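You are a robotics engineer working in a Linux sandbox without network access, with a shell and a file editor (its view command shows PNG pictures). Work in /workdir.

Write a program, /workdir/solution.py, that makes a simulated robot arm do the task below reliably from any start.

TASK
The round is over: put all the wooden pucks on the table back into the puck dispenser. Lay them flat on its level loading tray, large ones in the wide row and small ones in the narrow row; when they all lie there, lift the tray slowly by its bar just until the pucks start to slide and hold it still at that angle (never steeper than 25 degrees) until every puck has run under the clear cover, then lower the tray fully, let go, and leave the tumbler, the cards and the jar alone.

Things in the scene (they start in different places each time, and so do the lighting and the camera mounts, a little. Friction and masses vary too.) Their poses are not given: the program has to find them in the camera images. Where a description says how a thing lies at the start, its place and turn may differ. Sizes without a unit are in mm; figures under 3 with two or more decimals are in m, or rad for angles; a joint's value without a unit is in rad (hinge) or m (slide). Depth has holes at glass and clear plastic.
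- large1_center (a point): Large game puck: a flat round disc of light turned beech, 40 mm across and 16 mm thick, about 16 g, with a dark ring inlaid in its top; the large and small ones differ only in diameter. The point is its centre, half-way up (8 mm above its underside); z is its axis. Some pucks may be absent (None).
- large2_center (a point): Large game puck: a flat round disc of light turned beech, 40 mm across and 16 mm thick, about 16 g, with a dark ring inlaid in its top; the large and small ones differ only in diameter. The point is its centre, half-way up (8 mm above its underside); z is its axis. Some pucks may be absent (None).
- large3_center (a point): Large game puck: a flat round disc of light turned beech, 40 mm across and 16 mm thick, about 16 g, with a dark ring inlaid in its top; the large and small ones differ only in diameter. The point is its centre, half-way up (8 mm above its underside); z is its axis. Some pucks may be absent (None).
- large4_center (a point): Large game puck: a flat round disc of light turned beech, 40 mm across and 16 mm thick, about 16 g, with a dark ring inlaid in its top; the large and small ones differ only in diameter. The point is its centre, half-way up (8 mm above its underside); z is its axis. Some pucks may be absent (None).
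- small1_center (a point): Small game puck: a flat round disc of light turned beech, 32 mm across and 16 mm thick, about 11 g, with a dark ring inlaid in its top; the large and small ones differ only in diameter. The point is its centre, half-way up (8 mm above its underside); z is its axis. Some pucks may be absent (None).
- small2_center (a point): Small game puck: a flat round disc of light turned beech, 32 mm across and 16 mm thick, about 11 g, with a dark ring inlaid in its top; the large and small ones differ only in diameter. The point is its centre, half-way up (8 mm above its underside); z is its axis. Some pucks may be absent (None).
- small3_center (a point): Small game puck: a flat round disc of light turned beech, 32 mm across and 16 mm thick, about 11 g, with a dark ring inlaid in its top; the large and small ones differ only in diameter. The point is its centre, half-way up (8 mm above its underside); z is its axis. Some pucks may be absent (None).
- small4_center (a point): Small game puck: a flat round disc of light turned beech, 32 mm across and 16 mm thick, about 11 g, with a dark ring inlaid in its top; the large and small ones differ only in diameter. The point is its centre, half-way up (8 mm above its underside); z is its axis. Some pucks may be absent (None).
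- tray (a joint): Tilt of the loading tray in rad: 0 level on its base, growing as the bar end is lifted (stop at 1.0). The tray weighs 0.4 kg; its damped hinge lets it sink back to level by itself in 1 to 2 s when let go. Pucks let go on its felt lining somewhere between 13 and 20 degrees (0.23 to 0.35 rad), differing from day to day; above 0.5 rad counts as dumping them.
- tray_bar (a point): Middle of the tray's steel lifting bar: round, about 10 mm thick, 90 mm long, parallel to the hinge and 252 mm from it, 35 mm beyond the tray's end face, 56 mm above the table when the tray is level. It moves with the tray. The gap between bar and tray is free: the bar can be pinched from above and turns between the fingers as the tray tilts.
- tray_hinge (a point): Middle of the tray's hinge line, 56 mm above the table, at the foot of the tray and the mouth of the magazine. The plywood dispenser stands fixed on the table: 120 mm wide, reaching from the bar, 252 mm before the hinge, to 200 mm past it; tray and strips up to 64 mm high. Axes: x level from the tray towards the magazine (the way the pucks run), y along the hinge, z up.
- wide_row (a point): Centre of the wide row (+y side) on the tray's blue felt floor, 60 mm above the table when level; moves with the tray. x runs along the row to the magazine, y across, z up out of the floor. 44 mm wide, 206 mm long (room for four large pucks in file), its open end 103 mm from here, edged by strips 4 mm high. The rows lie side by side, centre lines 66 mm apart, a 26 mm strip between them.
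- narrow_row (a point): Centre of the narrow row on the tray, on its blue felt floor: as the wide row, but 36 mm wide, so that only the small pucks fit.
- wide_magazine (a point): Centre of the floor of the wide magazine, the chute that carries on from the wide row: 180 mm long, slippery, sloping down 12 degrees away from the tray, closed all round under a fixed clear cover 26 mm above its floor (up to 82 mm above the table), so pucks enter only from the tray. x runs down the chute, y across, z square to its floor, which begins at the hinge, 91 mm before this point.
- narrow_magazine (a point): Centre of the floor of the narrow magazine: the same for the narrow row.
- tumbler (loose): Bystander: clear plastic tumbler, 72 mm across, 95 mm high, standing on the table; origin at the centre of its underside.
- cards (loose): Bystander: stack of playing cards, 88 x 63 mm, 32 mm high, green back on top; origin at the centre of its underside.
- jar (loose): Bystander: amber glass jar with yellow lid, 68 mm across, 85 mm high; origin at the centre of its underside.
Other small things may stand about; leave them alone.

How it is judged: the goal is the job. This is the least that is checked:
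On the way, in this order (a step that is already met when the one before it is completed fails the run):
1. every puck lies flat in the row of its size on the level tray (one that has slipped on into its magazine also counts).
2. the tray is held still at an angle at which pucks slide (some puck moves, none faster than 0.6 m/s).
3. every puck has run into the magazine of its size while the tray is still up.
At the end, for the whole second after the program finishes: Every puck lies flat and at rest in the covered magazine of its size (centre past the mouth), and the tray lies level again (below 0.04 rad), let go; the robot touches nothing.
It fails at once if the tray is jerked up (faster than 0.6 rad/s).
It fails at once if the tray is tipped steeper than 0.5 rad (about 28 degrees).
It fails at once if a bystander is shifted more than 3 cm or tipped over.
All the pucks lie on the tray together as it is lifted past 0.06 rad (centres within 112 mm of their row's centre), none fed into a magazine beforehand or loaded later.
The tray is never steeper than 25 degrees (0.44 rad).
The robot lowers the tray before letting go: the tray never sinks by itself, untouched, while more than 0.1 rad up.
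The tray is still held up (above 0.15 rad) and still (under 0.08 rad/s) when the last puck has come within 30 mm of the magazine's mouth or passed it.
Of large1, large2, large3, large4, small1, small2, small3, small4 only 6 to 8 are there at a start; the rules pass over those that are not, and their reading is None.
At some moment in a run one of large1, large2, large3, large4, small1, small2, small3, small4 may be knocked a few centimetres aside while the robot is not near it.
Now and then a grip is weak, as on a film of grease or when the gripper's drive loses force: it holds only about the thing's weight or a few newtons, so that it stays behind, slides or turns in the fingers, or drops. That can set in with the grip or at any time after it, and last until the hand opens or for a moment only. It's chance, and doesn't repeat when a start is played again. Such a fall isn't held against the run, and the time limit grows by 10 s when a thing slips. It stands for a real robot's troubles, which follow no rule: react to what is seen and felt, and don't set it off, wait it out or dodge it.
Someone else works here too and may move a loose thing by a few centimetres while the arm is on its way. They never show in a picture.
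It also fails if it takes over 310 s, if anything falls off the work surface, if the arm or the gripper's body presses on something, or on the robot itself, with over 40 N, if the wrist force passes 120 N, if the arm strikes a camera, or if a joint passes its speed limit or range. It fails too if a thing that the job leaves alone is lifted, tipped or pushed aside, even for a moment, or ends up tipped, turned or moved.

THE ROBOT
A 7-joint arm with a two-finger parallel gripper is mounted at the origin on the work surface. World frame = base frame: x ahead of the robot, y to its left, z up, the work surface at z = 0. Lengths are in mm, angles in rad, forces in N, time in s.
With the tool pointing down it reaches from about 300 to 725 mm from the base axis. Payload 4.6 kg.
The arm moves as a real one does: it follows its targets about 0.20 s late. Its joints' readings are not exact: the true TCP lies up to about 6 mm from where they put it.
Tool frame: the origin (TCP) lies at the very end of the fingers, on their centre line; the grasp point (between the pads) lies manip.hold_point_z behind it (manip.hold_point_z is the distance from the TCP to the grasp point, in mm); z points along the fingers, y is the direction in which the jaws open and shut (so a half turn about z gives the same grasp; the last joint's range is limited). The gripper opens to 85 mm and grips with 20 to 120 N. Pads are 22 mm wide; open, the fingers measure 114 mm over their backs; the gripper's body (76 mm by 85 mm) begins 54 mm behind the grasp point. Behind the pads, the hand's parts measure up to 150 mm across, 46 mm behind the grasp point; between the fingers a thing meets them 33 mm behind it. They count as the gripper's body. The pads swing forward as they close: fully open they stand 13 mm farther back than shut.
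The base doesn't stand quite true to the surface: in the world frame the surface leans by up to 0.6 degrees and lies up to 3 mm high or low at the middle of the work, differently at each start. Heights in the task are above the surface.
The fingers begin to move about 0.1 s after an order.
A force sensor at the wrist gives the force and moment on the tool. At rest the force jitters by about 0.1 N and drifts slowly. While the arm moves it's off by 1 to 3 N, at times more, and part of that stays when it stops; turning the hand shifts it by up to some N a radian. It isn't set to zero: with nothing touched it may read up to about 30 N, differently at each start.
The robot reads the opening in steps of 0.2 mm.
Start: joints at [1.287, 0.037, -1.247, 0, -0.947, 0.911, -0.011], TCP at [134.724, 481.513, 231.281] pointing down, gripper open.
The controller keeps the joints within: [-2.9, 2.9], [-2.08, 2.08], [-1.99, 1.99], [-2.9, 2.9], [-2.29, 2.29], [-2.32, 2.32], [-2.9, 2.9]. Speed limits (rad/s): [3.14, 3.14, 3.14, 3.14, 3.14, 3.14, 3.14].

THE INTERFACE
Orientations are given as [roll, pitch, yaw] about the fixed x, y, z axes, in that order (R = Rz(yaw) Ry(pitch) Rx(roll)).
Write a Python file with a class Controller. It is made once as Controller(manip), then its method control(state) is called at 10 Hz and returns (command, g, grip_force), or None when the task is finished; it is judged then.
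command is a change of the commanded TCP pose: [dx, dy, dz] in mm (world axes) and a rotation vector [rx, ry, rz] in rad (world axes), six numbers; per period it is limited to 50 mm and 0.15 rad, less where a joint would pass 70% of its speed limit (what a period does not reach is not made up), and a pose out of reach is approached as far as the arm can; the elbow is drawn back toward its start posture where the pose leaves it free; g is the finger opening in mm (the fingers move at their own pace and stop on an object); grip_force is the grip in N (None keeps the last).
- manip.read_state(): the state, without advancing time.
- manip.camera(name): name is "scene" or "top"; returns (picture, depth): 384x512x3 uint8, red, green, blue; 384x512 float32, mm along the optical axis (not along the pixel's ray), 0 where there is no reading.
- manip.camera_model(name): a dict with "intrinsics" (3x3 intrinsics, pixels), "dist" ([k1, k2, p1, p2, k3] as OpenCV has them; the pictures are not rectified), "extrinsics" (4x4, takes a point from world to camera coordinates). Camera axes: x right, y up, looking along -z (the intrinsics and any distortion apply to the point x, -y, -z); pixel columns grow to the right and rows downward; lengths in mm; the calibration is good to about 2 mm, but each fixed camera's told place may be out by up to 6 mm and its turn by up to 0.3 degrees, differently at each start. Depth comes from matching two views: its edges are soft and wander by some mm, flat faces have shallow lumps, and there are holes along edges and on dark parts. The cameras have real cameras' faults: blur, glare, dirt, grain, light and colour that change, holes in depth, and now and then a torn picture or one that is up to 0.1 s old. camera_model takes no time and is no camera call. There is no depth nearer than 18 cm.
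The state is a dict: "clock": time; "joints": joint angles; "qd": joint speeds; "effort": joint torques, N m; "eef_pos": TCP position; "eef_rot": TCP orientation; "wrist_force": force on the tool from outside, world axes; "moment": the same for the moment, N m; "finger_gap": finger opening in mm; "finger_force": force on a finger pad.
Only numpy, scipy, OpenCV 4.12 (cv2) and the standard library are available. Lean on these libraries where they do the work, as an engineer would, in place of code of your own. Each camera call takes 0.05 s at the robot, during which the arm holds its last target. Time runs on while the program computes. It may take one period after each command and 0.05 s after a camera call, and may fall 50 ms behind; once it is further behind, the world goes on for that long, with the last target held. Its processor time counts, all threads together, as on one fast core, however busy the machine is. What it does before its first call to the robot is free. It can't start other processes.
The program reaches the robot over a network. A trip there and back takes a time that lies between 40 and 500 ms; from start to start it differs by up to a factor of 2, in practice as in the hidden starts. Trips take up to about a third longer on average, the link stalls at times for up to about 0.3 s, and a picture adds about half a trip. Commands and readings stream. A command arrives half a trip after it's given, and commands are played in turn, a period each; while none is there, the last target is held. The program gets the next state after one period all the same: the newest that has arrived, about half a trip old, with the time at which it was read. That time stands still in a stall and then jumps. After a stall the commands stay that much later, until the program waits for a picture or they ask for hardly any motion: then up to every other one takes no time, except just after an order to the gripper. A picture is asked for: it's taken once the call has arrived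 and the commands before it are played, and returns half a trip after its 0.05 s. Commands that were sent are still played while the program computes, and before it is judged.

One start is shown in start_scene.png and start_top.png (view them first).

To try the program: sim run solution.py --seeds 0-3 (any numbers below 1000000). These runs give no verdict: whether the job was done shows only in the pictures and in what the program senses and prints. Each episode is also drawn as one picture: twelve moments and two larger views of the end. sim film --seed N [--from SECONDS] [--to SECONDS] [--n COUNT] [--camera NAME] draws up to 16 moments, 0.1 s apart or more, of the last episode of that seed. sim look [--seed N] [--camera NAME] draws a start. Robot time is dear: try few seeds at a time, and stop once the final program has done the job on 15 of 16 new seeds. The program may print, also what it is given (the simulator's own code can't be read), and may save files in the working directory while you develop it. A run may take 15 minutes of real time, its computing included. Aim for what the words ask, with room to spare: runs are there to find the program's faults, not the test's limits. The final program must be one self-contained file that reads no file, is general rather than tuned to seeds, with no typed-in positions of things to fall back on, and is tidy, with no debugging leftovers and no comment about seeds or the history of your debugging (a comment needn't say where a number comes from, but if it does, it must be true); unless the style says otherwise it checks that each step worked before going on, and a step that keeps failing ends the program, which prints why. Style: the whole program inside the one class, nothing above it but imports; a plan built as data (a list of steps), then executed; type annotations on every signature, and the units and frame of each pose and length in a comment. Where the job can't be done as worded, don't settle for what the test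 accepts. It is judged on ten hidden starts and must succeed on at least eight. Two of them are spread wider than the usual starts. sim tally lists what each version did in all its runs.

View /workdir/start_scene.png

View /workdir/start_top.png

```bash
cd /workdir; ls -la; sim --help; sim run --help; sim film --help; sim look --help; nproc; python3 -V
```

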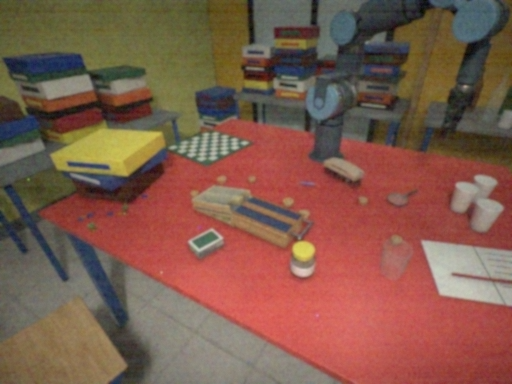

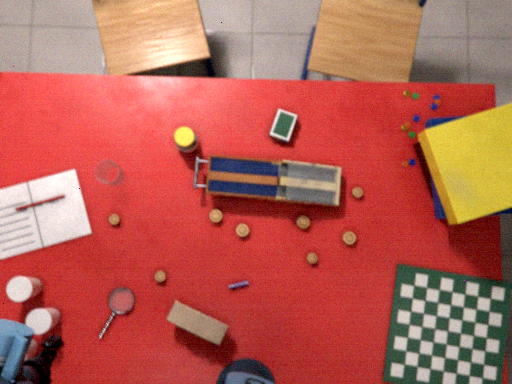

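```text
total 636
drwxr-xr-x  3 agent agent   4096 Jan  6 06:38 .
drwxr-xr-x 23 root  root    4096 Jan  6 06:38 ..
drwxr-xr-x  2 agent agent   4096 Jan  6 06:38 pics
-rw-r--r--  1 agent agent 265575 Jan  1  1970 start_scene.png
-rw-r--r--  1 agent agent 369773 Jan  1  1970 start_top.png
usage: sim [-h] {run,look,film,tally} ...

positional arguments:
  {run,look,film,tally}

options:
  -h, --help            show this help message and exit
usage: sim run [-h] [--seeds SEEDS] [--film] program

positional arguments:
  program

options:
  -h, --help     show this help message and exit
  --seeds SEEDS
  --film
usage: sim film [-h] [--seed SEED] [--from START] [--to STOP] [--n N]
                [--camera CAMERA]

options:
  -h, --help       show this help message and exit
  --seed SEED
  --from START
  --to STOP
  --n N
  --camera CAMERA
usage: sim look [-h] [--seed SEED] [--camera CAMERA]

options:
  -h, --help       show this help message and exit
  --seed SEED
  --camera CAMERA
4
Python 3.13.15
```

```bash
cd /workdir; mkdir -p dev data; cat > dev/grab.py <<'E'
import numpy as np, pickle, time, os
class Controller:
    def __init__(s, manip):
        s.m=manip
        print([a for a in dir(manip) if not a.startswith('_')], manip.hold_point_z)
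    def control(s, st):
        print(st)
        d={'st':st}
        for n in ('top','scene'):
            d[n+'_model']=s.m.camera_model(n)
            d[n]=[]
            for i in range(4):
                d[n].append(s.m.camera(n)); print(s.m.read_state()['clock'])
        print(d['top_model'],d['scene_model'])
        i=len(os.listdir('/workdir/data'))
        pickle.dump(d,open(f'/workdir/data/g_{time.time():.3f}.pkl','wb'))
        return None
E
sim run dev/grab.py --seeds 0-5; ls data pics
```

```text
seed 0: ran (2.46 s, 0.19 s of it while the program computed)
  peaks (forces smoothed over 0.04 s; joint_speed as a share of its limit): {'wrist_N': 0.03, 'joint_speed': 0.0}
  printed:
    ['Unreachable', 'camera', 'camera_model', 'hold_point_z', 'read_state'] 18.700000000000003
    {'clock': 0.0, 'joints': array([ 1.28668792e+00,  3.71163323e-02, -1.24701330e+00,  6.35747435e-05,
           -9.47189802e-01,  9.10665238e-01, -1.12764608e-02]), 'qd': array([-0.00357973, -0.00234173, -0.00201387, -0.00040089,  0.00208449,
            0.00598628,  0.00059736]), 'effort': array([-1.23098624e-01, -5.56522117e+01,  5.26512405e+01, -2.44018900e+00,
            5.31766184e+00,  3.38804223e-04,  6.40223757e-02]), 'eef_pos': array([134.66778958, 481.40567057, 231.14583777]), 'eef_rot': array([-3.14152727e+00,  3.91304017e-04,  1.29794848e+00]), 'wrist_force': array([  7.85459641,  15.39814538, -25.81113266]), 'moment': array([ 0.38460415, -0.48097444, -0.1718344 ]), 'finger_force': 0.0, 'finger_gap': 85.412}
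    0.2333
    0.35
    0.475
    0.5917
    0.7167
    0.8333
    0.9583
    1.075
    {'intrinsics': array([[484.32,   0.  , 262.3 ],
           [  0.  , 484.32, 195.9 ],
           [  0.  ,   0.  ,   1.  ]]), 'dist': array([0.0334, 0.    , 0.    , 0.    , 0.    ]), 'extrinsics': array([[-7.33253477e-03, -9.99963114e-01, -4.47270412e-03,
            -2.69895474e+01],
           [ 9.91977721e-01, -7.83831943e-03,  1.26169574e-01,
            -5.90768704e+02],
           [-1.26199978e-01, -3.51168006e-03,  9.91998606e-01,
            -1.46317984e+03],
           [ 0.00000000e+00,  0.00000000e+00,  0.00000000e+00,
             1.00000000e+00]])} {'intrinsics': array([[277.78133333,   0.        , 269.644     ],
           [  0.        , 277.78133333, 194.46533333],
           [  0.        ,   0.        ,   1.        ]]), 'dist': array([0., 0., 0., 0., 0.]), 'extrinsics': array([[-4.94586473e-01,  8.69029171e-01,  1.31347359e-02,
             2.96749687e+02],
           [-4.97406324e-01, -2.95414762e-01,  8.15669705e-01,
             2.30421794e+02],
           [ 7.12720962e-01,  3.96885902e-01,  5.78368751e-01,
            -1.43069920e+03],
           [ 0.00000000e+00,  0.00000000e+00,  0.00000000e+00,
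             1.00000000e+00]])}
seed 1: ran (2.35 s)
  peaks (forces smoothed over 0.04 s; joint_speed as a share of its limit): {'wrist_N': 0.03, 'joint_speed': 0.0}
  printed:
    ['Unreachable', 'camera', 'camera_model', 'hold_point_z', 'read_state'] 18.700000000000003
    {'clock': 0.0, 'joints': array([ 1.28670568e+00,  3.71860485e-02, -1.24720871e+00,  4.93934086e-05,
           -9.47187819e-01,  9.10706486e-01, -1.13062159e-02]), 'qd': array([-0.00318658, -0.00018253,  0.00400837,  0.00263107,  0.00294566,
            0.00377775,  0.00135115]), 'effort': array([-4.80848747e-01, -4.98876422e+01,  4.82808714e+01, -2.40456324e+00,
            5.43946117e+00,  8.79673427e-04,  6.28663439e-02]), 'eef_pos': array([134.64162026, 481.32415257, 231.0156581 ]), 'eef_rot': array([-3.14153743e+00,  6.95833139e-04,  1.29799199e+00]), 'wrist_force': array([  2.37636641, -14.46445676,  -6.6499475 ]), 'moment': array([-0.16286353,  0.03945583, -0.16048383]), 'finger_force': 0.0, 'finger_gap': 85.412}
    0.1083
    0.2417
    0.3667
    0.5
    0.6333
    0.7667
    0.9
    1.025
    {'intrinsics': array([[484.32,   0.  , 262.3 ],
           [  0.  , 484.32, 195.9 ],
           [  0.  ,   0.  ,   1.  ]]), 'dist': array([0.0334, 0.    , 0.    , 0.    , 0.    ]), 'extrinsics': array([[-2.03860588e-02, -9.99789017e-01, -2.51604740e-03,
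            -5.20947958e+00],
           [ 9.92069582e-01, -2.05407127e-02,  1.24000099e-01,
            -5.84295676e+02],
           [-1.24025618e-01,  3.17792154e-05,  9.92279016e-01,
            -1.48543942e+03],
           [ 0.00000000e+00,  0.00000000e+00,  0.00000000e+00,
             1.00000000e+00]])} {'intrinsics': array([[277.78133333,   0.        , 269.644     ],
           [  0.        , 277.78133333, 194.46533333],
           [  0.        ,   0.        ,   1.        ]]), 'dist': array([0., 0., 0., 0., 0.]), 'extrinsics': array([[-4.64464219e-01,  8.85536691e-01,  9.88730725e-03,
             2.75709830e+02],
           [-4.86272940e-01, -2.64349450e-01,  8.32861331e-01,
             2.31933806e+02],
           [ 7.40142971e-01,  3.82026357e-01,  5.53393391e-01,
            -1.41622285e+03],
           [ 0.00000000e+00,  0.00000000e+00,  0.00000000e+00,
             1.00000000e+00]])}
seed 2: ran (2.33 s, 0.14 s of it while the program computed)
  peaks (forces smoothed over 0.04 s; joint_speed as a share of its limit): {'wrist_N': 0.02, 'joint_speed': 0.0}
  printed:
    ['Unreachable', 'camera', 'camera_model', 'hold_point_z', 'read_state'] 18.700000000000003
    {'clock': 0.0, 'joints': array([ 1.28672238e+00,  3.71298067e-02, -1.24719948e+00,  6.18165419e-05,
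           -9.47201281e-01,  9.10717041e-01, -1.12962306e-02]), 'qd': array([ 0.00227311,  0.00048424,  0.00200268, -0.00291551,  0.00142037,
            0.00073294,  0.00052396]), 'effort': array([-3.56586837e-02, -5.57846651e+01,  4.82322753e+01, -2.42953272e+00,
            5.32103774e+00,  1.22184264e-02, -1.11162436e-02]), 'eef_pos': array([134.62713353, 481.32495795, 231.04672477]), 'eef_rot': array([-3.14152598e+00,  6.54245345e-04,  1.29800222e+00]), 'wrist_force': array([ -0.58457136,  -5.68866315, -22.09318729]), 'moment': array([ 0.17195072,  0.31486292, -0.08693237]), 'finger_force': 0.0, 'finger_gap': 85.412}
    0.175
    0.2917
    0.4
    0.5083
    0.625
    0.7333
    0.85
    0.9583
    {'intrinsics': array([[484.32,   0.  , 262.3 ],
           [  0.  , 484.32, 195.9 ],
           [  0.  ,   0.  ,   1.  ]]), 'dist': array([0.0334, 0.    , 0.    , 0.    , 0.    ]), 'extrinsics': array([[ 1.20652021e-02, -9.99824672e-01,  1.43197853e-02,
            -3.92262662e+01],
           [ 9.91224108e-01,  1.38443002e-02,  1.31465219e-01,
            -5.91357919e+02],
           [-1.31640417e-01,  1.26079620e-02,  9.91217353e-01,
            -1.48575166e+03],
           [ 0.00000000e+00,  0.00000000e+00,  0.00000000e+00,
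             1.00000000e+00]])} {'intrinsics': array([[277.78133333,   0.        , 269.644     ],
           [  0.        , 277.78133333, 194.46533333],
           [  0.        ,   0.        ,   1.        ]]), 'dist': array([0., 0., 0., 0., 0.]), 'extrinsics': array([[-4.94566498e-01,  8.69010508e-01, -1.49904940e-02,
             3.17118204e+02],
           [-4.99478058e-01, -2.70060682e-01,  8.23157881e-01,
             2.42843191e+02],
           [ 7.11284506e-01,  4.14593734e-01,  5.67614647e-01,
            -1.43465533e+03],
           [ 0.00000000e+00,  0.00000000e+00,  0.00000000e+00,
             1.00000000e+00]])}
seed 3: ran (2.68 s, 0.11 s of it while the program computed)
  peaks (forces smoothed over 0.04 s; joint_speed as a share of its limit): {'wrist_N': 0.05, 'joint_speed': 0.0}
  printed:
    ['Unreachable', 'camera', 'camera_model', 'hold_point_z', 'read_state'] 18.700000000000003
    {'clock': 0.0, 'joints': array([ 1.28670451e+00,  3.71307960e-02, -1.24721443e+00,  5.85917144e-05,
           -9.47164814e-01,  9.10697449e-01, -1.12913854e-02]), 'qd': array([ 0.00042619,  0.00128204, -0.00053704, -0.0018674 ,  0.00011836,
           -0.00176531,  0.00018973]), 'effort': array([ 4.75319576e-01, -5.56298212e+01,  4.82585542e+01, -2.95629938e+00,
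            7.13453945e+00,  4.67096876e-02,  7.73880443e-02]), 'eef_pos': array([134.6423774 , 481.33994627, 231.04293052]), 'eef_rot': array([-3.14152953e+00,  6.14167460e-04,  1.29797859e+00]), 'wrist_force': array([ 7.2026303 , -0.15682069,  0.42289647]), 'moment': array([-0.00121996, -0.09656054, -0.05888936]), 'finger_force': 0.0, 'finger_gap': 85.412}
    0.2333
    0.3917
    0.55
    0.7083
    0.8667
    1.025
    1.1833
    1.3417
    {'intrinsics': array([[484.32,   0.  , 262.3 ],
           [  0.  , 484.32, 195.9 ],
           [  0.  ,   0.  ,   1.  ]]), 'dist': array([0.0334, 0.    , 0.    , 0.    , 0.    ]), 'extrinsics': array([[ 2.33644980e-02, -9.99700112e-01, -7.33385333e-03,
            -1.98156868e+01],
           [ 9.92943437e-01,  2.23522031e-02,  1.16463340e-01,
            -5.69332616e+02],
           [-1.16264487e-01, -1.00032090e-02,  9.93167914e-01,
            -1.49041805e+03],
           [ 0.00000000e+00,  0.00000000e+00,  0.00000000e+00,
             1.00000000e+00]])} {'intrinsics': array([[277.78133333,   0.        , 269.644     ],
           [  0.        , 277.78133333, 194.46533333],
           [  0.        ,   0.        ,   1.        ]]), 'dist': array([0., 0., 0., 0., 0.]), 'extrinsics': array([[-4.86697986e-01,  8.73520864e-01, -9.29359472e-03,
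             3.11643580e+02],
           [-5.08546440e-01, -2.74663703e-01,  8.16051695e-01,
             2.50431188e+02],
           [ 7.10285568e-01,  4.01896941e-01,  5.77904197e-01,
            -1.42801606e+03],
           [ 0.00000000e+00,  0.00000000e+00,  0.00000000e+00,
             1.00000000e+00]])}
seed 4: ran (2.51 s)
  peaks (forces smoothed over 0.04 s; joint_speed as a share of its limit): {'wrist_N': 0.03, 'joint_speed': 0.0}
  printed:
    ['Unreachable', 'camera', 'camera_model', 'hold_point_z', 'read_state'] 18.700000000000003
    {'clock': 0.0, 'joints': array([ 1.28670815e+00,  3.71866794e-02, -1.24702578e+00,  7.29792115e-05,
           -9.47184317e-01,  9.10697587e-01, -1.13242034e-02]), 'qd': array([-0.00104813, -0.00152815, -0.00070331,  0.00048598,  0.00120653,
           -0.00096052,  0.00022309]), 'effort': array([-3.35460037e-01, -4.99769381e+01,  5.25500515e+01, -3.01764795e+00,
            7.19594894e+00,  6.60525248e-02, -2.79673709e-02]), 'eef_pos': array([134.64875501, 481.39218496, 231.10510833]), 'eef_rot': array([-3.14151699e+00,  5.00883295e-04,  1.29801912e+00]), 'wrist_force': array([-17.78072199,  -1.37083182,  -5.4452584 ]), 'moment': array([ 0.0252883 ,  0.55731291, -0.18424582]), 'finger_force': 0.0, 'finger_gap': 85.412}
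    0.1167
    0.2667
    0.4167
    0.5667
    0.725
    0.875
    1.025
    1.175
    {'intrinsics': array([[484.32,   0.  , 262.3 ],
           [  0.  , 484.32, 195.9 ],
           [  0.  ,   0.  ,   1.  ]]), 'dist': array([0.0334, 0.    , 0.    , 0.    , 0.    ]), 'extrinsics': array([[ 1.31499570e-02, -9.99852363e-01, -1.10602972e-02,
            -1.56405423e+01],
           [ 9.91363882e-01,  1.15933376e-02,  1.30626367e-01,
            -5.92930745e+02],
           [-1.30478856e-01, -1.26825103e-02,  9.91369972e-01,
            -1.48569425e+03],
           [ 0.00000000e+00,  0.00000000e+00,  0.00000000e+00,
             1.00000000e+00]])} {'intrinsics': array([[277.78133333,   0.        , 269.644     ],
           [  0.        , 277.78133333, 194.46533333],
           [  0.        ,   0.        ,   1.        ]]), 'dist': array([0., 0., 0., 0., 0.]), 'extrinsics': array([[-4.72864267e-01,  8.81110453e-01, -6.61478480e-03,
             2.67716923e+02],
           [-4.81708472e-01, -2.52217249e-01,  8.39251695e-01,
             2.09609406e+02],
           [ 7.37805078e-01,  4.00038535e-01,  5.43702895e-01,
            -1.45326137e+03],
           [ 0.00000000e+00,  0.00000000e+00,  0.00000000e+00,
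             1.00000000e+00]])}
seed 5: ran (2.32 s)
  peaks (forces smoothed over 0.04 s; joint_speed as a share of its limit): {'wrist_N': 0.03, 'joint_speed': 0.0}
  printed:
    ['Unreachable', 'camera', 'camera_model', 'hold_point_z', 'read_state'] 18.700000000000003
    {'clock': 0.0, 'joints': array([ 1.28671004e+00,  3.71171589e-02, -1.24720762e+00,  3.75777493e-05,
           -9.47178464e-01,  9.10677075e-01, -1.13287431e-02]), 'qd': array([-0.00158643, -0.00400792,  0.00089958, -0.00040539,  0.00159673,
           -0.00455432, -0.00222692]), 'effort': array([-9.21614259e-02, -5.59031714e+01,  4.83118304e+01, -3.10969973e+00,
            7.06385418e+00,  3.88985695e-04,  9.23270634e-02]), 'eef_pos': array([134.6503624 , 481.34223439, 231.05172292]), 'eef_rot': array([-3.14154997e+00,  5.87219828e-04,  1.29801553e+00]), 'wrist_force': array([  3.6490652 , -18.15694865,  -3.50487296]), 'moment': array([-1.07231213, -0.35687611,  0.74743734]), 'finger_force': 0.0, 'finger_gap': 85.412}
    0.1
    0.2333
    0.3583
    0.4833
    0.6083
    0.7417
    0.8667
    0.9917
    {'intrinsics': array([[484.32,   0.  , 262.3 ],
           [  0.  , 484.32, 195.9 ],
           [  0.  ,   0.  ,   1.  ]]), 'dist': array([0.0334, 0.    , 0.    , 0.    , 0.    ]), 'extrinsics': array([[-1.60762737e-02, -9.99862897e-01,  3.96752864e-03,
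            -1.96908759e+01],
           [ 9.92404594e-01, -1.54720923e-02,  1.22039895e-01,
            -5.79086299e+02],
           [-1.21961777e-01,  5.89934041e-03,  9.92517266e-01,
            -1.47422246e+03],
           [ 0.00000000e+00,  0.00000000e+00,  0.00000000e+00,
             1.00000000e+00]])} {'intrinsics': array([[277.78133333,   0.        , 269.644     ],
           [  0.        , 277.78133333, 194.46533333],
           [  0.        ,   0.        ,   1.        ]]), 'dist': array([0., 0., 0., 0., 0.]), 'extrinsics': array([[-5.07235831e-01,  8.61428606e-01,  2.55454137e-02,
             3.24264804e+02],
           [-4.78126338e-01, -3.05949718e-01,  8.23280010e-01,
             2.15862791e+02],
           [ 7.17012563e-01,  4.05383185e-01,  5.67060365e-01,
            -1.42232263e+03],
           [ 0.00000000e+00,  0.00000000e+00,  0.00000000e+00,
             1.00000000e+00]])}
6 run
data:
g_1799217534.037.pkl
g_1799217534.463.pkl
g_1799217534.955.pkl
g_1799217535.303.pkl
g_1799217547.129.pkl
g_1799217547.671.pkl

pics:
```

```bash
cd /workdir; cat > dev/v.py <<'E'
import pickle,glob,cv2,numpy as np
fs=sorted(glob.glob('data/g_*'))
D=[pickle.load(open(f,'rb')) for f in fs]
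cv2.imwrite('pics/all.png',np.vstack([np.hstack([d['top'][0][0][...,::-1] for d in D[i:i+3]]) for i in (0,3)]+[np.hstack([d['scene'][0][0][...,::-1] for d in D[i:i+3]]) for i in (0,3)]))
d=D[0]
im=d['top'][0][0][100:300,140:400,::-1]; de=d['top'][0][1][100:300,140:400]
K=d['top_model']['intrinsics'];E=np.linalg.inv(d['top_model']['extrinsics'])
def H(de):
    u,v=np.meshgrid(np.arange(512),np.arange(384))
    p=cv2.undistortPoints(np.stack([u,v],-1).reshape(-1,1,2).astype(float),K,d['top_model']['dist']).reshape(384,512,2)
    P=np.stack([p[...,0]*de,-p[...,1]*de,-de],-1)@E[:3,:3].T+E[:3,3]
    return np.where(de>0,P[...,2],np.nan)
h=H(d['top'][0][1])[100:300,140:400]
hm=np.nanmean([H(x[1]) for x in d['top']],0)[100:300,140:400]
def c(h):
    o=cv2.applyColorMap(np.clip((np.nan_to_num(h)+15)*2.8,0,255).astype('u1'),cv2.COLORMAP_TURBO);o[np.isnan(h)]=0;return o
imm=np.mean([x[0] for x in d['top']],0).astype('u1')[100:300,140:400,::-1]
cv2.imwrite('pics/z.png',cv2.resize(np.vstack([np.hstack([im,imm]),np.hstack([c(h),c(hm)])]),None,fx=3.5,fy=3.5,interpolation=cv2.INTER_CUBIC))
print(E, np.linalg.inv(d['scene_model']['extrinsics']))
E
python3 dev/v.py
```

View /workdir/pics/all.png

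View /workdir/pics/z.png

```text
[[ 1.20652021e-02  9.91224108e-01 -1.31640417e-01  3.91056531e+02]
 [-9.99824672e-01  1.38443002e-02  1.26079620e-02 -1.23001518e+01]
 [ 1.43197853e-02  1.31465219e-01  9.91217353e-01  1.55100753e+03]
 [ 0.00000000e+00  0.00000000e+00  0.00000000e+00  1.00000000e+00]] [[-4.94566498e-01 -4.99478058e-01  7.11284506e-01  1.29857899e+03]
 [ 8.69010508e-01 -2.70060682e-01  4.14593734e-01  3.84802458e+02]
 [-1.49904940e-02  8.23157881e-01  5.67614647e-01  6.19186852e+02]
 [ 0.00000000e+00  0.00000000e+00  0.00000000e+00  1.00000000e+00]]
/workdir/dev/v.py:14: RuntimeWarning: Mean of empty slice
  hm=np.nanmean([H(x[1]) for x in d['top']],0)[100:300,140:400]
```

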